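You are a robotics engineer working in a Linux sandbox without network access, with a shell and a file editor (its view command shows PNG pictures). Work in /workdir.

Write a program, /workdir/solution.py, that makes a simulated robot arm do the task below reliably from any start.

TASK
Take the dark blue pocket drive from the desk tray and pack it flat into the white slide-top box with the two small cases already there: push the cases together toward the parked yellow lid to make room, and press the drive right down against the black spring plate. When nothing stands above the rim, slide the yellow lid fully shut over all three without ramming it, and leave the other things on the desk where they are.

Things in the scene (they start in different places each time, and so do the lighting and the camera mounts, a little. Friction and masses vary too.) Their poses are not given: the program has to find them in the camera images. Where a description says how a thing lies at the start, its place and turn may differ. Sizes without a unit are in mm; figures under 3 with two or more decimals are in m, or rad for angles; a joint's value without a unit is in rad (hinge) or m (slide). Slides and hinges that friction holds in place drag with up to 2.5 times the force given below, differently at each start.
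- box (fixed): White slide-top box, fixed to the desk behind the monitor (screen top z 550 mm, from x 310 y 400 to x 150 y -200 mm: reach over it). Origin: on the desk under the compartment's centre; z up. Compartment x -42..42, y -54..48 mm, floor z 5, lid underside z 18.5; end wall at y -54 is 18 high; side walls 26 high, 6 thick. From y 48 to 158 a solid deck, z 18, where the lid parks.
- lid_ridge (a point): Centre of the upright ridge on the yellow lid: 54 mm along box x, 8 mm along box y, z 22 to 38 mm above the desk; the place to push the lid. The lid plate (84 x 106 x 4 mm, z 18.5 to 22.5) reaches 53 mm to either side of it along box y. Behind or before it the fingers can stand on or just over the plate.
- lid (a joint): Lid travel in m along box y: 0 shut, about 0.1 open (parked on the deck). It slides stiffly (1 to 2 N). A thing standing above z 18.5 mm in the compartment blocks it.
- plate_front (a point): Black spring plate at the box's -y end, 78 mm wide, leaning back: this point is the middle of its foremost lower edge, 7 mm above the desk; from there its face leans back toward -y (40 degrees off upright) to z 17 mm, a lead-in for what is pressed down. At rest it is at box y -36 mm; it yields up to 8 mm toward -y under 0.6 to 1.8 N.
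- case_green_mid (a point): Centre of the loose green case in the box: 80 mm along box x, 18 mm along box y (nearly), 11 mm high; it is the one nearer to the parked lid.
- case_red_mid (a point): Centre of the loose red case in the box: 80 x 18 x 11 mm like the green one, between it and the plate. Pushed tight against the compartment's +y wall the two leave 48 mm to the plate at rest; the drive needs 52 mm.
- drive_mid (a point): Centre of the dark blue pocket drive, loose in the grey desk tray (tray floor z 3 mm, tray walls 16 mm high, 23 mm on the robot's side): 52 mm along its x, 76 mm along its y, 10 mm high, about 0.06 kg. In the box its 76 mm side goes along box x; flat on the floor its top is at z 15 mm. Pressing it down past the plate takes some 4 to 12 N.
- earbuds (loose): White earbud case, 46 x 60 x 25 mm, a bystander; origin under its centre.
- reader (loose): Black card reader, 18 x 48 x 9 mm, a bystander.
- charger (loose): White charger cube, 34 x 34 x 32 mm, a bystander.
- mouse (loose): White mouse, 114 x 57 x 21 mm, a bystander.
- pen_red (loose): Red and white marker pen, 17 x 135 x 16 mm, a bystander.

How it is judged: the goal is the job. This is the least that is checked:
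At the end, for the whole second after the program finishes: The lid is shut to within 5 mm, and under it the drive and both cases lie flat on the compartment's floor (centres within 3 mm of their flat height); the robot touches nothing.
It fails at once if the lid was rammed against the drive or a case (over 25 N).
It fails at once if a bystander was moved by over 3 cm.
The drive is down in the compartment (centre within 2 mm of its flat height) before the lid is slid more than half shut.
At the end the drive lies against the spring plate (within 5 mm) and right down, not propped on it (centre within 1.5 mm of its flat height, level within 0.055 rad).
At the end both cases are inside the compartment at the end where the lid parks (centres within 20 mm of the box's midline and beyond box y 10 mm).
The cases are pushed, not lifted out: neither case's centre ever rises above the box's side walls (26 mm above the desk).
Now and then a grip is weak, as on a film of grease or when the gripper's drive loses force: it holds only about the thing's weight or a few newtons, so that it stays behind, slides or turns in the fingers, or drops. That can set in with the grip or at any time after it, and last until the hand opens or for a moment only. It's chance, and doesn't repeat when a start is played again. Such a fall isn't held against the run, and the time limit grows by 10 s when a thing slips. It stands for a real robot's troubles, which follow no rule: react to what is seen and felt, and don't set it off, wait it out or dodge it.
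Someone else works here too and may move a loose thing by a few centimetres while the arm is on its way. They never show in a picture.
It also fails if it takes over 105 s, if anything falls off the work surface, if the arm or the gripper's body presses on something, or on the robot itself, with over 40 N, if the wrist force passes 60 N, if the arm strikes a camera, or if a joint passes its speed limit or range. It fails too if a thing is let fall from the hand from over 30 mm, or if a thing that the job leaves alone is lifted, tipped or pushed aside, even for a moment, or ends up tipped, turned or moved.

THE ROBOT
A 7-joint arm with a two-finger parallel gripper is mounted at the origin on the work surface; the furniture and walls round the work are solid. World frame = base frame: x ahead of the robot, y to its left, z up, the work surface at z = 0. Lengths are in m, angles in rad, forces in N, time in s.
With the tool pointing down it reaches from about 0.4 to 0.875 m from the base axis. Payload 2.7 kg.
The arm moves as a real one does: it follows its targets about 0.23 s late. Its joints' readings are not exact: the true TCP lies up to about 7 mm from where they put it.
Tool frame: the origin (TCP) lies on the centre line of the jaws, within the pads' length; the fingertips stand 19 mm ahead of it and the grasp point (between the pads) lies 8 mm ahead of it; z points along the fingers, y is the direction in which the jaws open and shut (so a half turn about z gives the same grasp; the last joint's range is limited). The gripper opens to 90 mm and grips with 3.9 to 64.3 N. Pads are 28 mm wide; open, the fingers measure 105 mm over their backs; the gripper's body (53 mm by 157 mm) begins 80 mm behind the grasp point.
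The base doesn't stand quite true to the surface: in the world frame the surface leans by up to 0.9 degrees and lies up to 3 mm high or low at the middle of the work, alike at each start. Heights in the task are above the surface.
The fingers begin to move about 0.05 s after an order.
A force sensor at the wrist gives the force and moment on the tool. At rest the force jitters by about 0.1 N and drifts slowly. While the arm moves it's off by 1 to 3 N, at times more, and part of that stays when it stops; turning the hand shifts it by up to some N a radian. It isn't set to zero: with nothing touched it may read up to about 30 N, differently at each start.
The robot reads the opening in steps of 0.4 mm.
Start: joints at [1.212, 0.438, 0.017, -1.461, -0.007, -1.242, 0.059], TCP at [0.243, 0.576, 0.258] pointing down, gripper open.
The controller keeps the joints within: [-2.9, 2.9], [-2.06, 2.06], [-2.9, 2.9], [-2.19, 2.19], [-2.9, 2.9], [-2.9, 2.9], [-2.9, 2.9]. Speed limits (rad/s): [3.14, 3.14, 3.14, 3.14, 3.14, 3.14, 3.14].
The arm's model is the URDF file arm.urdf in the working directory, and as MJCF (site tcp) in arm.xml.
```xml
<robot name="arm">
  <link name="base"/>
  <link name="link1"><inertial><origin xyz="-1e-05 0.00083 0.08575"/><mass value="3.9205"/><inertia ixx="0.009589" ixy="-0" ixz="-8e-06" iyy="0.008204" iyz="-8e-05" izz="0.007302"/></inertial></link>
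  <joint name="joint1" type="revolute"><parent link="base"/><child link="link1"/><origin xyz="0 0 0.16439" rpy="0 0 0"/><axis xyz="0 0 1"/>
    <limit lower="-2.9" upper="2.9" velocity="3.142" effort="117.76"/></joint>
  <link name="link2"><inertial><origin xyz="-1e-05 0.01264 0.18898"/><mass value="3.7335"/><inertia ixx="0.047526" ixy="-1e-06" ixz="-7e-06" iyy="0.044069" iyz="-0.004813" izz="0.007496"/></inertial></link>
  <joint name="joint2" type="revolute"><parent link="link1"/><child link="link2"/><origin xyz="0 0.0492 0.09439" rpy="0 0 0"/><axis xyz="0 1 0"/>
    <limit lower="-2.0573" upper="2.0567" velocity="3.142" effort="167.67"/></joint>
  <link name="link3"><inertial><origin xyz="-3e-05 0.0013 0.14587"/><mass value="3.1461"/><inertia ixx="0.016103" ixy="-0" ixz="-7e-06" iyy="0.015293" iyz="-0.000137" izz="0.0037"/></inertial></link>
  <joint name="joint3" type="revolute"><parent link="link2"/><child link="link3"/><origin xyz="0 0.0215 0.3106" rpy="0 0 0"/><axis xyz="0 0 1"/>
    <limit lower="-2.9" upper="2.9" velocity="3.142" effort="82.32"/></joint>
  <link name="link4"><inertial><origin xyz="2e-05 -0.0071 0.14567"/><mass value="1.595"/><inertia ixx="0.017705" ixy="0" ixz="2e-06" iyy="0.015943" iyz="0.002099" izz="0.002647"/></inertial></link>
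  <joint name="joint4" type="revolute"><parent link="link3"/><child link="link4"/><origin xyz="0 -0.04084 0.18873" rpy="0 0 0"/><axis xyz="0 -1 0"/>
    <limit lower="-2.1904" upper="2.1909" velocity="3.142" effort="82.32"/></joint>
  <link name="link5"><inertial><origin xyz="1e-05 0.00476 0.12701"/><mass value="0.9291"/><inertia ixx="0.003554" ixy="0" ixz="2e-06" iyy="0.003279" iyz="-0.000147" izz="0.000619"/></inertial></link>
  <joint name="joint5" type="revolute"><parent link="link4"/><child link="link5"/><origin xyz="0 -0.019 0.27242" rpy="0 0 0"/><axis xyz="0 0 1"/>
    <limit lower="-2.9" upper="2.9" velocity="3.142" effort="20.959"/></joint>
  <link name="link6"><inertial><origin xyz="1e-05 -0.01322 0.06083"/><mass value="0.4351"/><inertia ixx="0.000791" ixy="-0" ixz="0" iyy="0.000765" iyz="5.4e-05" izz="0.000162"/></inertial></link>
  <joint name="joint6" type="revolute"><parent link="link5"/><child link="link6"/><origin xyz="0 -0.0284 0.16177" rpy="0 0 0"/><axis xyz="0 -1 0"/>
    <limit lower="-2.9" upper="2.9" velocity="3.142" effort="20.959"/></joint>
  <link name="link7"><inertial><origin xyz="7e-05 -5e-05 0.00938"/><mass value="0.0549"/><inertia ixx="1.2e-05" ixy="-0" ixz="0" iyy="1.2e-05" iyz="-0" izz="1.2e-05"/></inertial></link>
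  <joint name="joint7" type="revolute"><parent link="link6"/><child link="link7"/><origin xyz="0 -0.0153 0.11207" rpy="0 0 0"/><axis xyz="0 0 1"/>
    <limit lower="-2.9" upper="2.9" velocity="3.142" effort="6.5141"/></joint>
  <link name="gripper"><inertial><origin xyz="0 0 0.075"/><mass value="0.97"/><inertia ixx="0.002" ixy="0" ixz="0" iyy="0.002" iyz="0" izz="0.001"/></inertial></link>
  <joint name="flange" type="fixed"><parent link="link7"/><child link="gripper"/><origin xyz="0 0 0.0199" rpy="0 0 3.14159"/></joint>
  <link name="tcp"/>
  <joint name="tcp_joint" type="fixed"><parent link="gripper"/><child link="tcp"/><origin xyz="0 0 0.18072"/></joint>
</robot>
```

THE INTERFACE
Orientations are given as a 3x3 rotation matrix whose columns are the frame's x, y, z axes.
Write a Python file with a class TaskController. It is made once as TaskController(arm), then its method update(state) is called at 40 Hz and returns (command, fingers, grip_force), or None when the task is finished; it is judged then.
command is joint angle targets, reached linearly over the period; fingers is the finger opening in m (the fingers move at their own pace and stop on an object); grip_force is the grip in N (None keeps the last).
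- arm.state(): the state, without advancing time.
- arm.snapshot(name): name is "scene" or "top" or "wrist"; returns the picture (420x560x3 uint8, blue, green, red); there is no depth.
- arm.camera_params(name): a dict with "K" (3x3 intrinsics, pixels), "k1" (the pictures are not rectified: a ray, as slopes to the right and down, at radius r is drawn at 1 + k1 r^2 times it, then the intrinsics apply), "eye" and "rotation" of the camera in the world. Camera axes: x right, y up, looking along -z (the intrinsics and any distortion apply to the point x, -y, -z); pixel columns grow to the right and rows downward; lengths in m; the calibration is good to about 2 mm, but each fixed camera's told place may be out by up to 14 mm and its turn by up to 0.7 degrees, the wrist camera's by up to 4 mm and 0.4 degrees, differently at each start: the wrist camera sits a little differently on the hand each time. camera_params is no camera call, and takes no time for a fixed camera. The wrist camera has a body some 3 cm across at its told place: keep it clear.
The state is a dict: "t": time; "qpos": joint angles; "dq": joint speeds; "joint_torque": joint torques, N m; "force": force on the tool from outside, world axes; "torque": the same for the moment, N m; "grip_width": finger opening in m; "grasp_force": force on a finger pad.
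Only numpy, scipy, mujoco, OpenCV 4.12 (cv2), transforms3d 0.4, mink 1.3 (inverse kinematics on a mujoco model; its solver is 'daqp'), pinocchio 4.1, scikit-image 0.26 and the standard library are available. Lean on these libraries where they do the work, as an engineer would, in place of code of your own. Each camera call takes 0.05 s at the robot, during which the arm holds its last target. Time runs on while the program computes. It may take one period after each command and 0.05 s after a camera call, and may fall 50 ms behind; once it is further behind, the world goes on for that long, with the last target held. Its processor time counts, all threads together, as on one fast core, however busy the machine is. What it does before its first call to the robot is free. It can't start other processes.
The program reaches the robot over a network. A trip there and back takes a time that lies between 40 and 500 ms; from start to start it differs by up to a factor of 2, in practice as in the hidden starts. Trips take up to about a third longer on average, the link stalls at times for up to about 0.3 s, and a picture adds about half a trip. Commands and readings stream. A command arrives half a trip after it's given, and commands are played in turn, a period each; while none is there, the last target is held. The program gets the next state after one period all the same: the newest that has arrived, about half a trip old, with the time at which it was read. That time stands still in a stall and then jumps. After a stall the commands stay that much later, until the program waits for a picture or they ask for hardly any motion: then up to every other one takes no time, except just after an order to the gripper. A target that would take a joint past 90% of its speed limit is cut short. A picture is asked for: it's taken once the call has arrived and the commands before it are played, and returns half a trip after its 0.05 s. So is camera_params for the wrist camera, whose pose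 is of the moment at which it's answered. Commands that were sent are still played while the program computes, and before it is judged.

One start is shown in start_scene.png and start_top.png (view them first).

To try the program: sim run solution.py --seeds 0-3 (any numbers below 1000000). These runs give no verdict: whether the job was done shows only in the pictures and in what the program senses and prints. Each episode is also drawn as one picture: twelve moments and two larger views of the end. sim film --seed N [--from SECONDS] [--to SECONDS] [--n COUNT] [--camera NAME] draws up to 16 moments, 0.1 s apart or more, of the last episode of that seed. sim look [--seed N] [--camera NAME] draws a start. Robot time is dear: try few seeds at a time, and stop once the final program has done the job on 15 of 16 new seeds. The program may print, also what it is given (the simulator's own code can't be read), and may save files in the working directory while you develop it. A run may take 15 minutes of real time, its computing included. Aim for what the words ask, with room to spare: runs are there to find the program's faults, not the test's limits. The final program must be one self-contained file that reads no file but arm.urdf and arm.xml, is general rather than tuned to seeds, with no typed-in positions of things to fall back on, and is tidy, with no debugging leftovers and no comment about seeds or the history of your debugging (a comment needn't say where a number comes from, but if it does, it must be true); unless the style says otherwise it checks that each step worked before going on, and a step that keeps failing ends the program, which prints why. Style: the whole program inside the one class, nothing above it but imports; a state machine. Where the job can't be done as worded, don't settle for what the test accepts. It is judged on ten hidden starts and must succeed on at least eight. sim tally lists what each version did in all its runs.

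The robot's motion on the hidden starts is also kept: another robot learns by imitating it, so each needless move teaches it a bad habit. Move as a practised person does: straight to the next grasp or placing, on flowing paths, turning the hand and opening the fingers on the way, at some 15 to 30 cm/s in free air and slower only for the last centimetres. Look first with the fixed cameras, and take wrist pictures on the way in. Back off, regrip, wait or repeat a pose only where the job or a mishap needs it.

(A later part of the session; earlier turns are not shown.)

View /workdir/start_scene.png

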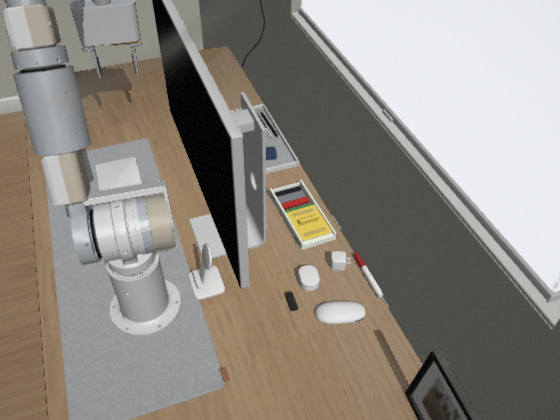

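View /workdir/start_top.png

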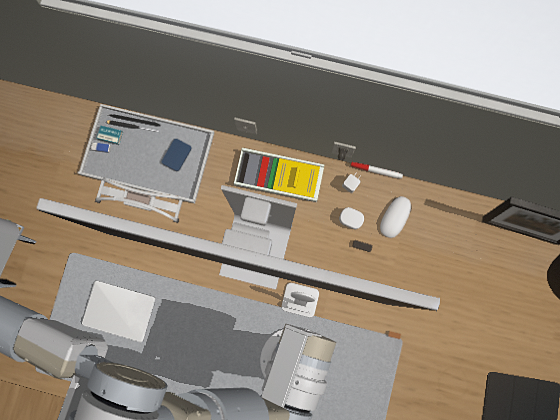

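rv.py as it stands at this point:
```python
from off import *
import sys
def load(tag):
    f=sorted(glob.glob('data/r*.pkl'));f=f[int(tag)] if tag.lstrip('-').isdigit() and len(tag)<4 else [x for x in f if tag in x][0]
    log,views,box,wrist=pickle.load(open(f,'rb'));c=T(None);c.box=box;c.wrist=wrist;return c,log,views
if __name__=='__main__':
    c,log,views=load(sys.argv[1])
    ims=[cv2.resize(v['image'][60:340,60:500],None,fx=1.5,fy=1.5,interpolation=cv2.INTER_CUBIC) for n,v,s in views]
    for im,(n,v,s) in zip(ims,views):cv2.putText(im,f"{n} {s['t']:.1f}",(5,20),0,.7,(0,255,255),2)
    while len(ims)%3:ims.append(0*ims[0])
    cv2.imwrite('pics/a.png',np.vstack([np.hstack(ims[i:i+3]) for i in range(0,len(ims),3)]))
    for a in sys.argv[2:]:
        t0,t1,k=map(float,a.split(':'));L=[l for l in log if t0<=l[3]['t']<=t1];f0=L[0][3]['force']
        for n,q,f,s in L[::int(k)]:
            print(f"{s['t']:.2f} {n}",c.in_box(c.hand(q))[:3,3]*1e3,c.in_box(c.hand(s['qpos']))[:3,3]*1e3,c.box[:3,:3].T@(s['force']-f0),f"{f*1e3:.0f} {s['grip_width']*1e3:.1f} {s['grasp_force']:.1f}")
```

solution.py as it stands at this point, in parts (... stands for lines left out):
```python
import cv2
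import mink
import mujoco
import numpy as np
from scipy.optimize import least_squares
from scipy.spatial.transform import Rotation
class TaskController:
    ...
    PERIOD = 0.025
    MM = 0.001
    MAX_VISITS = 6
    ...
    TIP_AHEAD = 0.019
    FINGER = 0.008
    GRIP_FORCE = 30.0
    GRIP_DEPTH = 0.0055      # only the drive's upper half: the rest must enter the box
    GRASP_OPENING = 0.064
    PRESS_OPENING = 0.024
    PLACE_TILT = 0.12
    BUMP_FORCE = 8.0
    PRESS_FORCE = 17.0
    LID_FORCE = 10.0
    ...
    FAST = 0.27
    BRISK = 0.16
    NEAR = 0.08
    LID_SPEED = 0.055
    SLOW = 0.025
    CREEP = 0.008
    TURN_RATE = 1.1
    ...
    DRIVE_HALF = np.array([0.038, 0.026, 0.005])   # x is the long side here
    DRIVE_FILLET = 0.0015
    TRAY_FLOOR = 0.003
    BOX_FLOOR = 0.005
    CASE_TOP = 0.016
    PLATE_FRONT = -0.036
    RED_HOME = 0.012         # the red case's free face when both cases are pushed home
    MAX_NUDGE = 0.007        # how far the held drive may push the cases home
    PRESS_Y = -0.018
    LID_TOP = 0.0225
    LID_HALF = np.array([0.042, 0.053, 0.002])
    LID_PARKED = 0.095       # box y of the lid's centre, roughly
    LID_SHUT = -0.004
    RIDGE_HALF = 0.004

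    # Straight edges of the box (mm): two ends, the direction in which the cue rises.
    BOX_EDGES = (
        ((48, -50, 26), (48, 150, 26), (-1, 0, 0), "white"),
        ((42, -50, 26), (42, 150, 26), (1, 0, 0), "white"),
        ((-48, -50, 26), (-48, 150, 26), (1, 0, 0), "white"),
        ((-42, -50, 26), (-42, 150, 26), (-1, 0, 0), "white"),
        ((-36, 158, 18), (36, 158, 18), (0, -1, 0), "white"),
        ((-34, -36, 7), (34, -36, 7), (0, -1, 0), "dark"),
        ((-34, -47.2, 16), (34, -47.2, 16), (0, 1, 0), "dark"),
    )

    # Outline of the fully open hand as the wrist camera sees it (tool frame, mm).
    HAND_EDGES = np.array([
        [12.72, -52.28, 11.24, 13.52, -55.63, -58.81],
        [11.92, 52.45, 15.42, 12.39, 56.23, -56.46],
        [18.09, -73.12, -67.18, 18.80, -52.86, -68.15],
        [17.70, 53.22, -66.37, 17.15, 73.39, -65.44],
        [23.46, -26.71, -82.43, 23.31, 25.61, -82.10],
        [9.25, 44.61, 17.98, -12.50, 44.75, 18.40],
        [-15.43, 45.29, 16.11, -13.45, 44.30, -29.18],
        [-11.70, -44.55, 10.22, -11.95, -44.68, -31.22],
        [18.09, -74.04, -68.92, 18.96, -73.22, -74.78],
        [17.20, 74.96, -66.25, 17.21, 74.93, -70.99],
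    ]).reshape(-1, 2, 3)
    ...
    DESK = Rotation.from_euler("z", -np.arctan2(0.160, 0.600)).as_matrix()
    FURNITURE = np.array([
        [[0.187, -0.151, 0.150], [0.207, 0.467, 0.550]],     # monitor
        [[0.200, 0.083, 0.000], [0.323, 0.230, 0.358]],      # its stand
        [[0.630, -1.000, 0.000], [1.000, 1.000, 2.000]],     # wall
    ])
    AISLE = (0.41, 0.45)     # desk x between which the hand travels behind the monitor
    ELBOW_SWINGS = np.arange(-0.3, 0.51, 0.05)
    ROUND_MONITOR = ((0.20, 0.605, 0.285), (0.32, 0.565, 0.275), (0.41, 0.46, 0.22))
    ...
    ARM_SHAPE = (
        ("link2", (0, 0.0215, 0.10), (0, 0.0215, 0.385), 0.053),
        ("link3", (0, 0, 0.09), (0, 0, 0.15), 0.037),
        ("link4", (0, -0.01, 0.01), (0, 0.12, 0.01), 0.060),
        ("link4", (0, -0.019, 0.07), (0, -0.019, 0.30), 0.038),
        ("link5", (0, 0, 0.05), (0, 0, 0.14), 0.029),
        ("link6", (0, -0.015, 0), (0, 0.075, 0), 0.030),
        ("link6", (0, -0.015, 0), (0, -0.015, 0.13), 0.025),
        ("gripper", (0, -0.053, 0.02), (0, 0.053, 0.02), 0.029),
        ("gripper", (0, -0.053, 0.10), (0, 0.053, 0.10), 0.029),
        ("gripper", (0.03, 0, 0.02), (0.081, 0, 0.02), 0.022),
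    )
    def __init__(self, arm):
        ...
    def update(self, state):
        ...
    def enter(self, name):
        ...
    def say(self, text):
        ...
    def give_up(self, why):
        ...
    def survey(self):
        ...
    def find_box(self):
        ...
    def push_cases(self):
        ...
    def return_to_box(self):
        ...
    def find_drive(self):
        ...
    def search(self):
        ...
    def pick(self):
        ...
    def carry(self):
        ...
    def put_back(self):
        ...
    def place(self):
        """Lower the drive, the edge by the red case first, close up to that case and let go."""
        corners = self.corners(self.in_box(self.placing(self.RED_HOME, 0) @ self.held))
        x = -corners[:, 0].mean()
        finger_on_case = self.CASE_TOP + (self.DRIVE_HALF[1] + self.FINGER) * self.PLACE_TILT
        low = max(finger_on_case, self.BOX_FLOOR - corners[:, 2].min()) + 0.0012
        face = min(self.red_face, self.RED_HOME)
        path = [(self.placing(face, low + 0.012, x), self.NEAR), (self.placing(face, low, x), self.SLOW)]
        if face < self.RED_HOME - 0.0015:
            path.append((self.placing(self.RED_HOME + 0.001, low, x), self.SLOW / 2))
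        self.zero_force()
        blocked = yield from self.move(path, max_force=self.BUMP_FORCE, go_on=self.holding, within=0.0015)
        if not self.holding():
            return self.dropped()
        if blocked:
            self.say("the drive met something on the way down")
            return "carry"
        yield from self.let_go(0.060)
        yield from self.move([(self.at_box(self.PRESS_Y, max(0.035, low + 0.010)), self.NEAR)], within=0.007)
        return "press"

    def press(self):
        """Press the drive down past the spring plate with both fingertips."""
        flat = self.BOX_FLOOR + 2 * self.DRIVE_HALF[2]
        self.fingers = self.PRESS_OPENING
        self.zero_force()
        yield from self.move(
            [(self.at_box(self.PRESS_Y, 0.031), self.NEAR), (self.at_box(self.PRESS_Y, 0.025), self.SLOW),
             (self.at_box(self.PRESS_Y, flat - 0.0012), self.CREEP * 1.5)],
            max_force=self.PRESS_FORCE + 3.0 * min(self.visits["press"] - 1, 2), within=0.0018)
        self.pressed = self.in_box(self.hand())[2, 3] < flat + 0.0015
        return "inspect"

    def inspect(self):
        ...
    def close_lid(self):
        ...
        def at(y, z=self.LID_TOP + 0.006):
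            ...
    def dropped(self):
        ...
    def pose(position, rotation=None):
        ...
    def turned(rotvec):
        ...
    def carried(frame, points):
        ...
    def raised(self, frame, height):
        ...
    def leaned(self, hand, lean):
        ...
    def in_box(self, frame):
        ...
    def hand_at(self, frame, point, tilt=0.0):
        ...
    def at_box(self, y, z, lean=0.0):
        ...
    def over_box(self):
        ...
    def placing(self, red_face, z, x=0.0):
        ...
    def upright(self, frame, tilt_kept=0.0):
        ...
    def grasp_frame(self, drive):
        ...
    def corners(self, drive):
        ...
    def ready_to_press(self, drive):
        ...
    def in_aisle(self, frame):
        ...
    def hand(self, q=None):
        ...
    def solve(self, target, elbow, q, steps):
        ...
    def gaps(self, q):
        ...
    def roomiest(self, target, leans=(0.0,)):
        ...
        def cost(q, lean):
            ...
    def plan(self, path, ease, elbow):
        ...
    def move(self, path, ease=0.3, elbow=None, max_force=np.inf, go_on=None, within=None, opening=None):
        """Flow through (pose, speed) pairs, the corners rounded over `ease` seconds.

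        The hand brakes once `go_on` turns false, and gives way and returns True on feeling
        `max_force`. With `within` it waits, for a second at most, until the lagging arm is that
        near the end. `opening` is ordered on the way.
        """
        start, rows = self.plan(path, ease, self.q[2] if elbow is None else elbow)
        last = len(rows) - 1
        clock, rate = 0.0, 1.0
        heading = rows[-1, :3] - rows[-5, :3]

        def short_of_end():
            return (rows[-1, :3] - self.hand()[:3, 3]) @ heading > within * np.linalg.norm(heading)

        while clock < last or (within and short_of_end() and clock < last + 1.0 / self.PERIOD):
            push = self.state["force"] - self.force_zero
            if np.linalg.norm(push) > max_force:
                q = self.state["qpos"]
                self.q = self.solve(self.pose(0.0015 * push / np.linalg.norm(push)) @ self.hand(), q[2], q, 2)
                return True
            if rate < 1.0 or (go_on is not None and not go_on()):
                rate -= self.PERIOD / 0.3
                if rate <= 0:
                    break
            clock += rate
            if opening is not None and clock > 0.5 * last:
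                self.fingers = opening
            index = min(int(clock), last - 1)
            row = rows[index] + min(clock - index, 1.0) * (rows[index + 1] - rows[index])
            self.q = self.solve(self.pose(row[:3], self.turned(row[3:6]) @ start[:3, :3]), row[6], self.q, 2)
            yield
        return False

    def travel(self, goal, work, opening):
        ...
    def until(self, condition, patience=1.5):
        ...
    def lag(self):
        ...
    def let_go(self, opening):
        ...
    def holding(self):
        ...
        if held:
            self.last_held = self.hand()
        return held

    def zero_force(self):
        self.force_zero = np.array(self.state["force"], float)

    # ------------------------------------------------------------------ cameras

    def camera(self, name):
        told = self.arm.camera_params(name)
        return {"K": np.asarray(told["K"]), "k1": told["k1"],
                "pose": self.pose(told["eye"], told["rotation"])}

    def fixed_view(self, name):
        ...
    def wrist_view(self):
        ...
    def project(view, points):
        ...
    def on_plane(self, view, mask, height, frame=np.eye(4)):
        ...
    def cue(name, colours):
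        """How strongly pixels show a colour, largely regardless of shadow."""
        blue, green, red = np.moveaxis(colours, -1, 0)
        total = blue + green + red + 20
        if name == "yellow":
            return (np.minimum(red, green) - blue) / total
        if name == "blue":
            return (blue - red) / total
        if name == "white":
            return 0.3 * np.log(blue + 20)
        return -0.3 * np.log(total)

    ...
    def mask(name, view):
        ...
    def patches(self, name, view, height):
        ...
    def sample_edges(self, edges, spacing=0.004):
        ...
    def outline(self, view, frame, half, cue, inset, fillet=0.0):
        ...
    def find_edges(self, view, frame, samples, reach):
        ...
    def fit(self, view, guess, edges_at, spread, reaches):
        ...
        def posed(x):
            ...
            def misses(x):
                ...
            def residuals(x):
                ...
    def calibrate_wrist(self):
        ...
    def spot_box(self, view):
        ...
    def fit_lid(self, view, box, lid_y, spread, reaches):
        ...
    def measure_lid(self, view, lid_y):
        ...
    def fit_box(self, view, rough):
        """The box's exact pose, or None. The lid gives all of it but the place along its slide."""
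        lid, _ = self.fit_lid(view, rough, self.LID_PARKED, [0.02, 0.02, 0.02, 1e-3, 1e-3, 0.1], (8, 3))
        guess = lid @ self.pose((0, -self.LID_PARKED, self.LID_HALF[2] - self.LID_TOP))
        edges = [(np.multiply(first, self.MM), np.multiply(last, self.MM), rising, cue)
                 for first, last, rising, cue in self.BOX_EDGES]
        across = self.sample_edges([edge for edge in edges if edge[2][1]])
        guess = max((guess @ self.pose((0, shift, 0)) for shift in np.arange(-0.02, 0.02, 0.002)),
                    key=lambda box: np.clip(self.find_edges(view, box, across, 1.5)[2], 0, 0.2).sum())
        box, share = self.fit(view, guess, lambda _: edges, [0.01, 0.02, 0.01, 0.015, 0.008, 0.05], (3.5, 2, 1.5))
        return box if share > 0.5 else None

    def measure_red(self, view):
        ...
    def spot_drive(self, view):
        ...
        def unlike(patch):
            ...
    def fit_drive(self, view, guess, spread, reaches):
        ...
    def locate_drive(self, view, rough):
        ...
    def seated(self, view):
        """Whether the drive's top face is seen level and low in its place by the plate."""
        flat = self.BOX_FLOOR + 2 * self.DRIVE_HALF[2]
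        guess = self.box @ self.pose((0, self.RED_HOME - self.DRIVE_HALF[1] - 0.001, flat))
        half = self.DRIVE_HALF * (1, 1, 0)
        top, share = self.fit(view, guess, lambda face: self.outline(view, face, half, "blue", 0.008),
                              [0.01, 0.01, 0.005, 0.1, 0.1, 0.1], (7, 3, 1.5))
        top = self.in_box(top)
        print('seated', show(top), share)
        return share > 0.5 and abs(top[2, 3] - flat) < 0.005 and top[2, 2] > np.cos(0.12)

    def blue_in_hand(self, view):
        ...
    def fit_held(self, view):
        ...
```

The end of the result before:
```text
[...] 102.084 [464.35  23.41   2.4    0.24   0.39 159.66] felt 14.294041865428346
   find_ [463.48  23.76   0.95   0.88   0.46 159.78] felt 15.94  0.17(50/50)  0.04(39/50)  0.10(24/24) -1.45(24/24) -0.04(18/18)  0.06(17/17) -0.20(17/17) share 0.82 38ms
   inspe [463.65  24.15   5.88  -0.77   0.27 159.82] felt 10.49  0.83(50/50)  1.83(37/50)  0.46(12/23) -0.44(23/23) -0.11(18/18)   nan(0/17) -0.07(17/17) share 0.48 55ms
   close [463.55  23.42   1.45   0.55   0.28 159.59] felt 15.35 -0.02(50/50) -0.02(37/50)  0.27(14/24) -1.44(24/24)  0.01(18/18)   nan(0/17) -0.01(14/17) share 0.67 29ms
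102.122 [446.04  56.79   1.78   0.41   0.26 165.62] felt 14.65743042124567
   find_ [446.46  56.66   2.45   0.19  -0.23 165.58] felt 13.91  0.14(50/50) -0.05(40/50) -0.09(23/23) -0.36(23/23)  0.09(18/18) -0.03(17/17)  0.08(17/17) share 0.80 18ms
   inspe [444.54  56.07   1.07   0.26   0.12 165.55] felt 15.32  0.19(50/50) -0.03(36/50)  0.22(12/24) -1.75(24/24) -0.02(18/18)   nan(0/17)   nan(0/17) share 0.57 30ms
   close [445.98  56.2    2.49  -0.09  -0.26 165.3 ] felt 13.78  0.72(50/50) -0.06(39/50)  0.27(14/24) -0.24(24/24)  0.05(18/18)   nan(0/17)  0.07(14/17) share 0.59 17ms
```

```bash
cd /workdir; cat > o6.py <<'E'
from rv import *
rows=[]
for tag in sys.argv[1:]:
    c,log,views=load(tag);box=c.box;v=views[0][1];print(c.carried(np.linalg.inv(box),v['pose'][:3,3]))
    r=[]
    for x0 in (-.048,.048):
        X,Y=np.meshgrid(np.arange(x0-.012,x0+.012,.0001),np.arange(.07,.165,.0001),indexing='ij')
        uv=c.project(v,c.carried(box,np.stack([X,Y,0*X+.026],-1))).astype('f4');im=cv2.remap(v['image'],uv,None,cv2.INTER_CUBIC)
        for k in (60,120,180):im[k,::10]=(255,0,255)
        r.append(im)
    rows.append(np.hstack(r))
cv2.imwrite('pics/a.png',np.vstack(rows))
E
python o6.py 024.695 101.964 101.870 102.084 102.122
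```

View /workdir/pics/a.png

```text
[-0.08 -0.01  0.27]
[-0.09 -0.01  0.26]
[-0.07 -0.02  0.26]
[-0.09 -0.02  0.26]
[-0.08 -0.    0.26]
```

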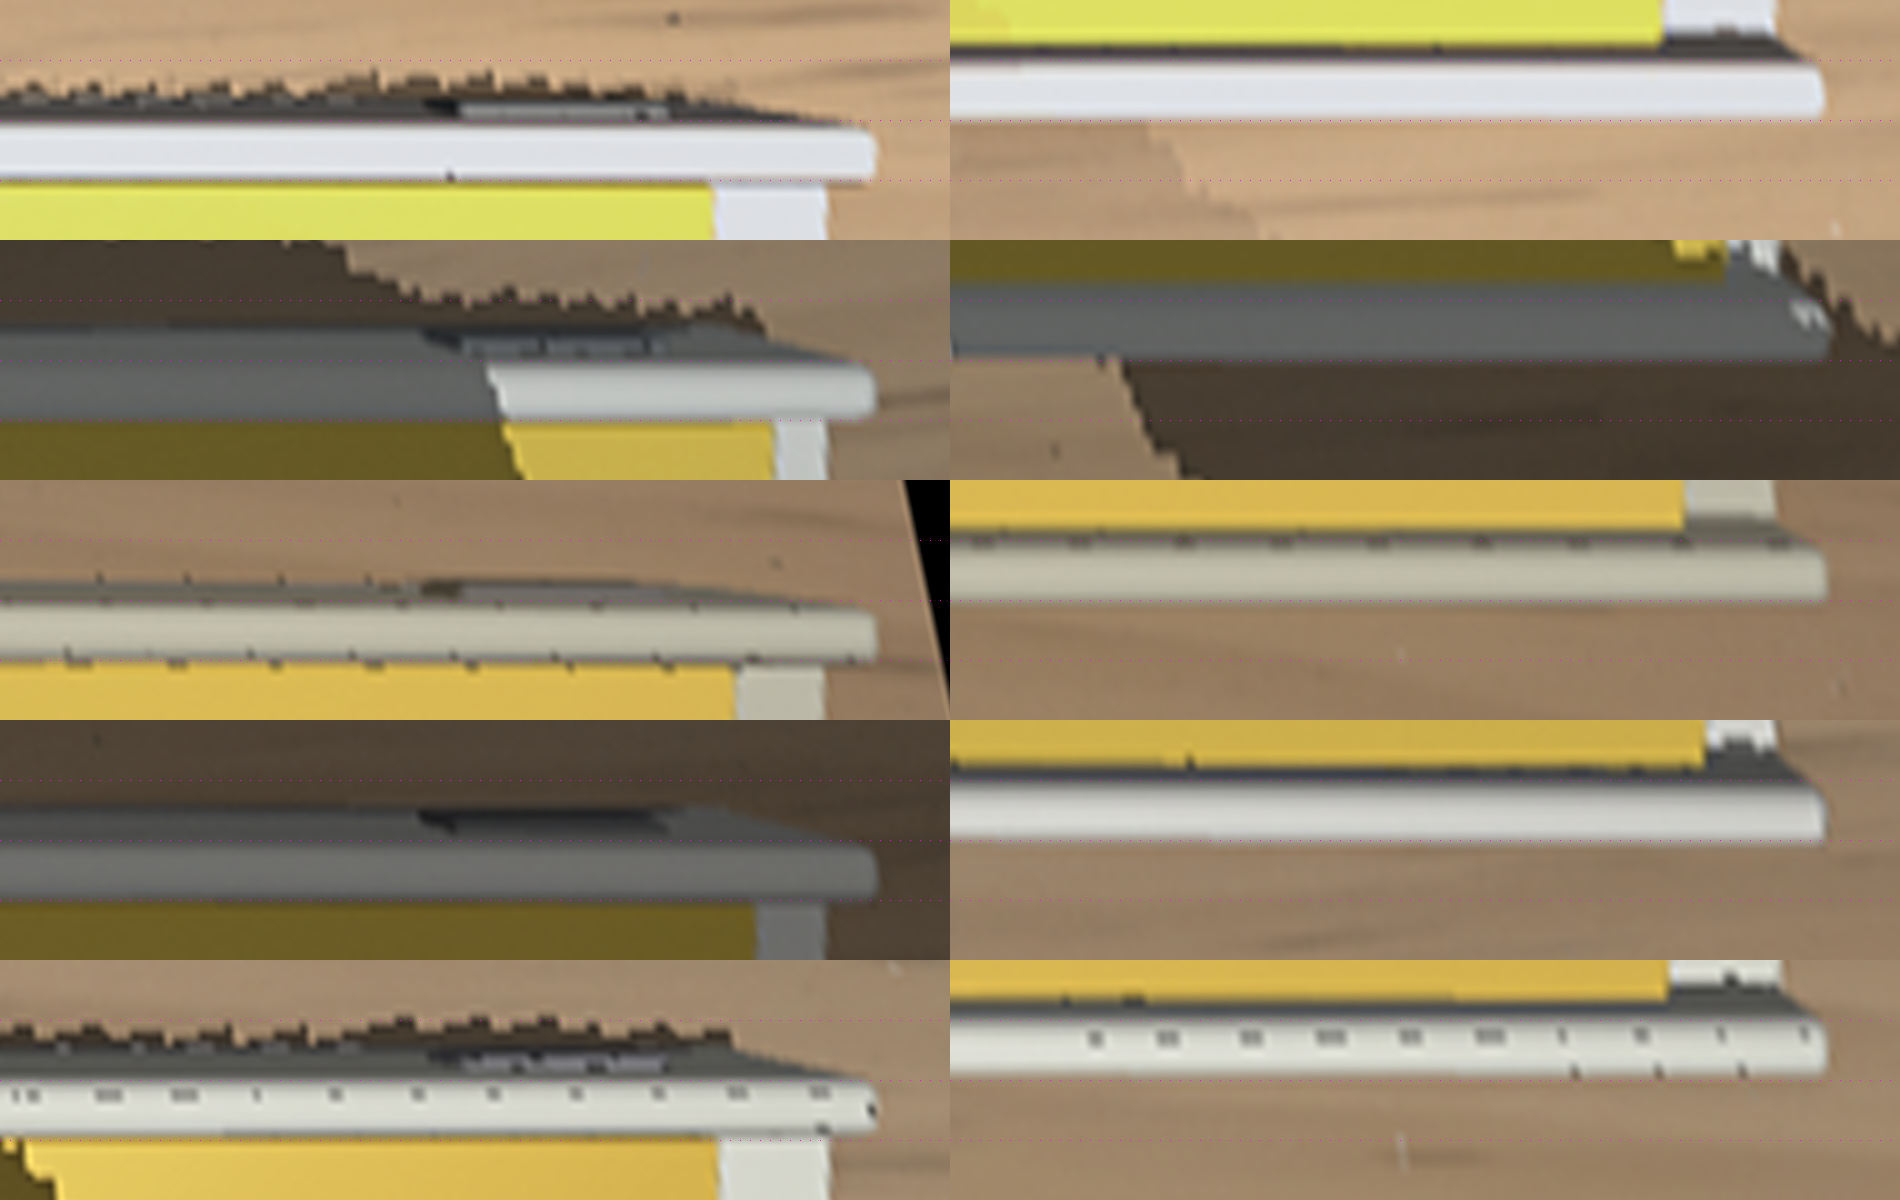

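```bash
cd /workdir; cat > o5.py <<'E'
from rv import *
mm=lambda E:[(np.multiply(a,.001),np.multiply(b,.001),r,q) for a,b,r,q in E]
for tag in sys.argv[1:]:
    c,log,views=load(tag);spy(c);box=c.box
    H=[c.hand(l[3]['qpos']) for l in log if l[0] in('press','inspect')];low=min(H,key=lambda h:h[2,3]);print(tag,show(box),'felt',c.in_box(low)[2,3]*1e3)
    for n,v,s in views:
        if n in('find_box','inspect','close_lid'):
          v=dict(v,image=v['image'].astype('f4'));c.state=s
          ly=c.measure_lid(v,-.004 if n=='close_lid' else .095)*1e3
          for sp in (.015,.002) if n=='find_box' else (.015,):
            E=mm([((47.8,-50,25.2),(47.8,150,25.2),(-1,0,0),'blue'),((42,ly-48,22.5),(42,ly+48,22.5),(-1,0,0),'yellow'),((-42,ly-48,24.7),(-42,ly+48,24.7),(1,0,0),'yellow'),((-36,158,18),(36,158,18),(0,-1,0),'blue')]+list(c.BOX_EDGES[5:])[:0 if n=='inspect' else 2])
            g=c.pose(box[:3,3],Ro.from_euler('xyz',[.4,.2,Ro.from_matrix(box[:3,:3]).as_euler('xyz',degrees=True)[2]],degrees=True).as_matrix())
            b,sh=c.fit(v,g,lambda _:E,[0.01, 0.02, 0.01, sp, sp, 0.05],(3.5,2,1.5));print('  ',n[:5],show(b),f'felt {(np.linalg.inv(b)@low)[2,3]*1e3:.2f}',per_edge(c.last[-1]))
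E
python o5.py 024.695 101.964 101.870 102.084 102.122
```

```text
024.695 [488.62  73.12   1.36   0.69   0.3  162.1 ] felt 14.993356633314114
   find_ [488.8   73.03   2.59   0.13   0.14 161.85] felt 13.59 -0.06(41/50)  0.11(23/23)  0.00(23/23)  0.04(18/18) -0.04(17/17) -0.02(17/17) share 0.94 13ms
   find_ [488.64  73.11   2.13   0.37   0.19 161.95] felt 14.12 -0.08(41/50)  0.11(23/23) -0.02(23/23)  0.08(18/18) -0.06(17/17) -0.01(17/17) share 0.94 13ms
   inspe [487.83  73.18   2.35   0.57   0.28 162.01] felt 13.97 -0.09(36/50)  0.15(13/23)  0.00(23/23) -0.00(18/18) share 0.78 14ms
   close [488.17  72.49   1.87   0.14  -0.16 161.74] felt 14.30 -0.07(38/50)  0.08(13/24) -0.03(24/24)  0.02(18/18)   nan(0/17) -0.02(15/17) share 0.71 19ms
101.964 [465.07 107.68   0.7    0.43   0.49 158.57] felt 15.22394433589236
   find_ [464.76 107.81   1.1    0.31   0.29 158.55] felt 14.78 -0.07(39/50)  0.44(24/24)  0.01(24/24) -0.00(18/18) -0.03(17/17) -0.05(17/17) share 0.93 25ms
   find_ [464.67 107.85   0.91   0.39   0.21 158.57] felt 15.00 -0.06(39/50)  0.45(24/24)  0.01(24/24) -0.03(18/18) -0.04(17/17) -0.05(17/17) share 0.93 20ms
   inspe [463.81 107.61   1.74   0.26   0.13 158.45] felt 14.13 -0.02(36/50)  0.36(13/24)  0.01(24/24)  0.01(18/18) share 0.78 20ms
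   close [464.41 107.5    1.15   0.22  -0.09 158.37] felt 14.70 -0.04(38/50)  0.32(13/24) -0.05(24/24)  0.01(18/18)  3.88(3/17)  0.04(17/17) share 0.72 20ms
101.870 [463.15  92.1    0.07   1.07   0.68 170.66] felt 16.241098734596278
   find_ [463.13  92.16   1.39   0.55   0.54 170.46] felt 14.75  0.06(42/50) -0.23(24/24)  0.04(24/24)  0.00(18/18) -0.17(17/17) -0.33(17/17) share 0.93 21ms
   find_ [463.2   92.08   1.56   0.41   0.24 170.36] felt 14.54  0.09(42/50) -0.24(24/24)  0.16(24/24) -0.03(18/18) -0.08(17/17) -0.42(17/17) share 0.93 23ms
   inspe [462.43  91.52   2.05   0.35   0.22 170.3 ] felt 14.04 -0.04(36/50)  0.21(13/24)  0.12(24/24) -0.04(18/18) share 0.78 16ms
   close [462.58  91.53   1.42   0.28   0.04 170.2 ] felt 14.65 -0.05(37/50)  0.17(14/24) -0.12(24/24)  0.03(18/18)   nan(0/17)  0.02(14/17) share 0.70 20ms
102.084 [464.35  23.41   2.4    0.24   0.39 159.66] felt 14.294041865428346
   find_ [464.2   23.5    2.25   0.38   0.12 159.5 ] felt 14.49 -0.01(39/50)  0.02(24/24)  0.02(24/24)  0.03(18/18) -0.03(17/17) -0.03(17/17) share 0.93 13ms
   find_ [464.21  23.51   2.24   0.4    0.19 159.51] felt 14.50 -0.01(39/50)  0.01(24/24) -0.03(24/24)  0.03(18/18) -0.06(17/17) -0.03(17/17) share 0.93 14ms
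   inspe [463.24  23.79   2.43   0.5    0.32 159.61] felt 14.34 -0.02(37/50)  0.13(12/23)  0.06(23/23) -0.01(18/18) share 0.79 12ms
   close [463.87  23.25   2.08   0.25   0.03 159.42] felt 14.61 -0.03(37/50)  0.27(14/24) -0.04(24/24)  0.01(18/18)   nan(0/17)  0.02(14/17) share 0.71 14ms
102.122 [446.04  56.79   1.78   0.41   0.26 165.62] felt 14.65743042124567
   find_ [446.11  56.78   1.85   0.43   0.06 165.69] felt 14.59 -0.02(40/50)  0.02(23/23)  0.00(23/23)  0.01(18/18) -0.02(17/17)  0.00(17/17) share 0.93 11ms
   find_ [446.15  56.78   1.92   0.4    0.18 165.69] felt 14.51 -0.02(40/50) -0.00(23/23) -0.03(23/23)  0.02(18/18) -0.02(17/17)  0.02(17/17) share 0.93 14ms
   inspe [445.56  56.36   2.54   0.32   0.34 165.56] felt 13.87 -0.04(37/50)  0.69(13/24)  0.01(24/24) -0.02(18/18) share 0.78 16ms
   close [445.5   56.37   1.75   0.25  -0.15 165.51] felt 14.63 -0.06(39/50)  0.32(14/24) -0.03(24/24)  0.02(18/18)   nan(0/17)  0.04(14/17) share 0.71 13ms
```

```bash
cd /workdir; python - <<'E'
s=open('solution.py').read()
def R(a,b):
    global s
    assert s.count(a)==1,a
    s=s.replace(a,b)
i=s.index("    # Straight edges of the box");j=s.index("    # Outline of the fully")
s=s[:i]+'''    # Colour boundaries of the box as seen from its -x side (mm): two ends, the direction
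    # in which the cue rises, the cue.
    BOX_EDGES = (
        ((47.8, -50, 25.2), (47.8, 150, 25.2), (-1, 0, 0), "blue"),     # side wall against the desk
        ((42, 55, 22.5), (42, 135, 22.5), (-1, 0, 0), "yellow"),        # the parked lid's sides
        ((-42, 55, 24.7), (-42, 135, 24.7), (1, 0, 0), "yellow"),
        ((-36, 158, 18), (36, 158, 18), (0, -1, 0), "blue"),            # end of the deck
        ((-34, -36, 7), (34, -36, 7), (0, -1, 0), "dark"),              # spring plate
        ((-34, -47.2, 16), (34, -47.2, 16), (0, 1, 0), "dark"),
    )

'''+s[j:]
R('''        edges = [(np.multiply(first, self.MM), np.multiply(last, self.MM), rising, cue)
''','''        side = np.array([-np.sign(self.carried(np.linalg.inv(guess), view["pose"][:3, 3])[0]), 1, 1])
        edges = [(side * first * self.MM, side * last * self.MM, side * rising, cue)
''')
R("[0.01, 0.02, 0.01, 0.015, 0.008, 0.05]","[0.01, 0.02, 0.01, 0.006, 0.006, 0.05]")
R('''        if name == "white":
            return 0.3 * np.log(blue + 20)
''','')
R("corners[:, 2].min()) + 0.0012","corners[:, 2].min()) + 0.0008")
R('''             (self.at_box(self.PRESS_Y, flat - 0.0012), self.CREEP * 1.5)],
            max_force=self.PRESS_FORCE + 3.0 * min(self.visits["press"] - 1, 2), within=0.0018)
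        self.pressed = self.in_box(self.hand())[2, 3] < flat + 0.0015
''','''             (self.at_box(self.PRESS_Y, flat - 0.0018), self.CREEP * 1.5)],
            max_force=self.PRESS_FORCE + 3.0 * min(self.visits["press"] - 1, 2),
            go_on=lambda: not (is_down() and self.felt()[2] > 6.0), within=0.0003)
        self.pressed = is_down()
''')
R('''        flat = self.BOX_FLOOR + 2 * self.DRIVE_HALF[2]
        self.fingers = self.PRESS_OPENING
''','''        def is_down():
            return self.in_box(self.hand())[2, 3] < flat + 0.001

        flat = self.BOX_FLOOR + 2 * self.DRIVE_HALF[2]
        self.fingers = self.PRESS_OPENING
''')
R('push = self.state["force"] - self.force_zero','push = self.felt()')
R("                if rate <= 0:","                if rate <= 0 or clock >= last:")
R('''    # ------------------------------------------------------------------ cameras
''','''    def felt(self):
        return self.state["force"] - self.force_zero

    # ------------------------------------------------------------------ cameras
''')
open('solution.py','w').write(s)
E
cat solution.py devtail.py > dev.py; sim run dev.py --seeds 6-13 | grep -v -e drawn -e printed -e survey -e 'inspect->close'
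```

```text
seed 6: ran (25.48 s, 0.05 s of it while the program computed)
  peaks (forces smoothed over 0.04 s; joint_speed as a share of its limit): {'wrist_N': 11.73, 'joint_speed': 0.34}
      4.7 find_box->push_cases box 426.3 223.2 1.7 0.1 0.2 177.8 lid 99.0 red -0.005909271254496089
      6.8 push_cases->find_drive hand 0.0 3.7 9.9 180.0 0.0 180.0 w 0.4 F [ 0.1  0.4 -0.3]
      9.3 find_drive->pick drive 24.0 -246.5 5.6 0.0 0.1 -14.9
     11.0 pick->carry hand 24.0 -246.6 5.3 -180.0 -0.1 165.1 w 53.0 F [0.  0.5 0.3]
     13.5 carry->place held 0.2 -0.1 -1.6 180.0 0.8 0.1 red 0.012453405991188283
     15.9 place->press hand 2.7 -14.8 29.1 -178.5 0.4 179.6 w 60.0 F [0.  0.2 0.8]
     17.7 press->inspect hand 0.4 -17.7 14.2 180.0 0.1 -180.0 w 23.9 F [-0.9  0.2  7.5]
    seated -0.1 -13.5 14.1 1.6 -0.8 0.5 1.0
    [ 24.1 s] the drive is packed and the lid is shut
     24.1 close_lid->done lid -0.004141288790730668
    log 1799216210.718 {}
seed 7: ran (26.24 s)
  peaks (forces smoothed over 0.04 s; joint_speed as a share of its limit): {'wrist_N': 11.27, 'joint_speed': 0.29}
      5.0 find_box->push_cases box 426.5 154.6 2.6 0.2 0.1 176.0 lid 92.9 red -0.004358362209472512
      7.1 push_cases->find_drive hand 0.1 3.6 9.9 -180.0 0.0 180.0 w 0.4 F [ 0.1  0.2 -0.4]
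      9.6 find_drive->pick drive 39.1 -265.4 6.5 0.0 0.0 1.2
     11.6 pick->carry hand 39.0 -265.5 6.2 -180.0 -0.0 -178.8 w 51.5 F [ 0.4 -0.5  0.3]
     14.3 carry->place held -0.5 -0.3 -0.2 -180.0 -0.0 -0.1 red 0.01240745461427939
     16.8 place->press hand 3.7 -13.8 28.4 -179.7 0.6 179.6 w 60.0 F [0.3 0.2 0.1]
     18.6 press->inspect hand 0.5 -18.0 14.0 180.0 0.1 -180.0 w 23.9 F [-1.3  0.5  8.8]
    seated -0.5 -13.2 14.7 2.0 -0.9 0.6 1.0
    [ 24.9 s] the drive is packed and the lid is shut
     24.9 close_lid->done lid -0.004331924969959072
    log 1799216210.676 {}
seed 8: ran (24.99 s)
  peaks (forces smoothed over 0.04 s; joint_speed as a share of its limit): {'wrist_N': 11.6, 'joint_speed': 0.41}; upsets: ['drive was moved 16 mm at 3.2 s']
      4.5 find_box->push_cases box 415.6 251.0 1.5 0.2 0.2 -176.9 lid 97.9 red -0.004469880267169995
      6.6 push_cases->find_drive hand 0.0 3.7 9.9 180.0 0.0 180.0 w 0.4 F [ 0.1  0.5 -0. ]
      8.8 find_drive->pick drive 3.8 -194.0 6.2 -0.0 0.0 -18.5
     10.7 pick->carry hand 3.5 -194.2 5.9 -180.0 -0.0 161.5 w 51.5 F [-0.1 -0.1  0.4]
     13.1 carry->place held -0.3 -0.3 -1.0 180.0 0.3 -0.1 red 0.012550738914581812
     15.3 place->press hand 3.0 -14.8 28.7 -178.8 0.4 180.0 w 60.0 F [-0.1  0.8  0.5]
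     17.1 press->inspect hand 0.3 -17.8 14.2 180.0 0.0 -180.0 w 23.9 F [-1.9  0.4 11.3]
    seated 0.4 -13.5 14.0 1.7 -1.1 0.7 1.0
    [ 23.6 s] the drive is packed and the lid is shut
     23.6 close_lid->done lid -0.004214547423338766
    log 1799216210.809 {}
seed 9: ran (25.32 s, 0.1 s of it while the program computed)
  peaks (forces smoothed over 0.04 s; joint_speed as a share of its limit): {'wrist_N': 10.13, 'joint_speed': 0.36}; upsets: ['drive was moved 22 mm at 3.2 s']
      4.6 find_box->push_cases box 435.5 215.3 2.1 0.1 -0.0 -177.1 lid 96.5 red -0.002386559295267973
      6.7 push_cases->find_drive hand 0.0 3.7 9.9 -180.0 0.0 -180.0 w 0.4 F [ 0.1  0.1 -0.5]
      9.1 find_drive->pick drive 8.7 -188.1 7.1 -0.0 0.0 -6.6
     10.8 pick->carry hand 8.6 -188.2 6.7 -180.0 -0.0 173.4 w 53.0 F [0.1 0.1 0.2]
     13.1 carry->place held -3.1 -0.0 1.6 -180.0 3.2 0.0 red 0.012672432036982387
     15.7 place->press hand 3.5 -13.8 27.8 -179.7 0.6 179.6 w 60.0 F [-0.1  0.5  0.9]
     17.5 press->inspect hand 0.6 -17.8 13.9 179.9 0.1 -179.9 w 23.9 F [-1.3  0.4  8.6]
    seated -0.1 -14.6 11.5 0.5 0.9 -0.2 1.0
    [ 23.9 s] the drive is packed and the lid is shut
     23.9 close_lid->done lid -0.004332953764139835
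    log 1799216210.683 {}
seed 10: ran (24.17 s, 0.06 s of it while the program computed)
  peaks (forces smoothed over 0.04 s; joint_speed as a share of its limit): {'wrist_N': 11.73, 'joint_speed': 0.31}
      4.5 find_box->push_cases box 438.1 206.8 2.0 0.2 0.2 175.1 lid 95.2 red -0.0009801226037395101
      6.8 push_cases->find_drive hand 0.4 3.7 9.0 179.9 0.1 180.0 w 0.4 F [-0.1  0.3 -0.1]
      9.0 find_drive->pick drive 35.1 -195.0 6.9 -0.0 0.0 -1.0
     10.7 pick->carry hand 35.0 -195.0 6.6 -180.0 -0.0 179.0 w 53.0 F [ 0.   0.2 -0.2]
     12.9 carry->place held -0.4 -0.2 -0.8 180.0 0.8 -0.0 red 0.01238166886568884
     15.2 place->press hand 2.1 -14.1 29.1 -178.5 0.3 179.5 w 60.0 F [-0.1  0.1  0.3]
     16.9 press->inspect hand 0.5 -17.8 14.1 179.9 0.1 -180.0 w 23.9 F [-0.8  0.1  6.5]
    seated -0.6 -12.7 16.0 2.1 -1.3 0.8 1.0
    [ 22.8 s] the drive is packed and the lid is shut
     22.8 close_lid->done lid -0.004149627171080139
    log 1799216231.720 {}
seed 11: ran (26.33 s, 0.06 s of it while the program computed)
  peaks (forces smoothed over 0.04 s; joint_speed as a share of its limit): {'wrist_N': 12.52, 'joint_speed': 0.24}
      5.2 find_box->push_cases box 438.5 156.9 2.4 0.2 0.2 173.5 lid 92.0 red -0.004369405202989733
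      7.5 push_cases->find_drive hand 0.1 3.8 9.8 180.0 0.0 -180.0 w 0.4 F [ 0.  -0.1  0.2]
      9.9 find_drive->pick drive 37.2 -253.8 6.9 0.0 -0.0 -157.9
     11.8 pick->carry hand 37.2 -253.9 6.6 -180.0 -0.0 -157.9 w 51.5 F [ 0.3 -0.1 -0.2]
     14.4 carry->place held 0.2 -0.0 -2.0 180.0 1.5 0.1 red 0.012731931847368311
     16.9 place->press hand 2.8 -13.7 28.8 -179.2 0.4 179.5 w 60.0 F [0.6 0.2 0.8]
     18.7 press->inspect hand 0.7 -18.2 14.1 180.0 0.1 -179.9 w 23.9 F [-1.4  0.1 11. ]
    seated -0.7 -12.6 16.4 2.6 -1.8 0.9 0.9791666666666666
    [ 24.9 s] the drive is packed and the lid is shut
     24.9 close_lid->done lid -0.004136088907609636
    log 1799216232.394 {}
seed 12: ran (23.42 s, 0.06 s of it while the program computed)
  peaks (forces smoothed over 0.04 s; joint_speed as a share of its limit): {'wrist_N': 11.34, 'joint_speed': 0.32}
      4.3 find_box->push_cases box 436.2 256.7 1.5 0.1 0.2 175.4 lid 93.9 red -0.006467033395590511
      6.4 push_cases->find_drive hand -0.1 3.7 9.9 180.0 -0.0 -180.0 w 0.4 F [ 0.  -0.5 -0.4]
      8.6 find_drive->pick drive 14.0 -166.4 6.0 -0.0 0.1 -9.9
     10.2 pick->carry hand 13.9 -166.5 5.7 -180.0 -0.1 170.1 w 51.9 F [-0.9 -0.9  0.5]
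     12.3 carry->place held 0.4 -0.2 -2.6 -180.0 1.8 -0.0 red 0.012514682422477186
     14.5 place->press hand 2.0 -14.3 29.0 -178.1 0.3 179.6 w 60.0 F [0.2 0.6 1.2]
     16.2 press->inspect hand 0.5 -17.7 14.1 179.9 0.1 -180.0 w 23.9 F [-1.6 -0.7  9.3]
    seated -0.8 -12.4 16.4 2.9 -1.4 1.0 0.9791666666666666
    [ 22.1 s] the drive is packed and the lid is shut
     22.1 close_lid->done lid -0.004208380535210221
    log 1799216234.398 {}
seed 13: ran (26.65 s)
  peaks (forces smoothed over 0.04 s; joint_speed as a share of its limit): {'wrist_N': 10.51, 'joint_speed': 0.3}; upsets: ['drive was moved 32 mm at 2.7 s']
      4.9 find_box->push_cases box 454.2 171.7 2.6 0.1 0.2 176.5 lid 91.4 red -0.0049320903124501735
      7.0 push_cases->find_drive hand 0.2 3.7 9.5 180.0 0.0 180.0 w 0.4 F [-0.1  0.1 -0.3]
      9.8 find_drive->pick drive 73.6 -297.3 5.4 0.0 0.0 3.6
     11.6 pick->carry hand 73.6 -297.3 5.0 -180.0 -0.0 -176.4 w 51.9 F [-0.4 -0.7  0. ]
     14.4 carry->place held -0.2 -0.2 -1.1 180.0 0.2 -0.0 red 0.012291710134444874
     16.9 place->press hand 3.0 -13.6 28.7 -179.5 0.4 179.5 w 60.0 F [0.  0.2 0.4]
     18.8 press->inspect hand 0.8 -18.1 13.8 180.0 0.1 -179.9 w 23.9 F [-1.5  0.4  9.5]
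    seated -1.0 -12.7 15.8 2.5 -0.8 0.6 0.9583333333333334
    [ 25.3 s] the drive is packed and the lid is shut
     25.3 close_lid->done lid -0.00414489469755816
    log 1799216235.794 {}
8 run
```

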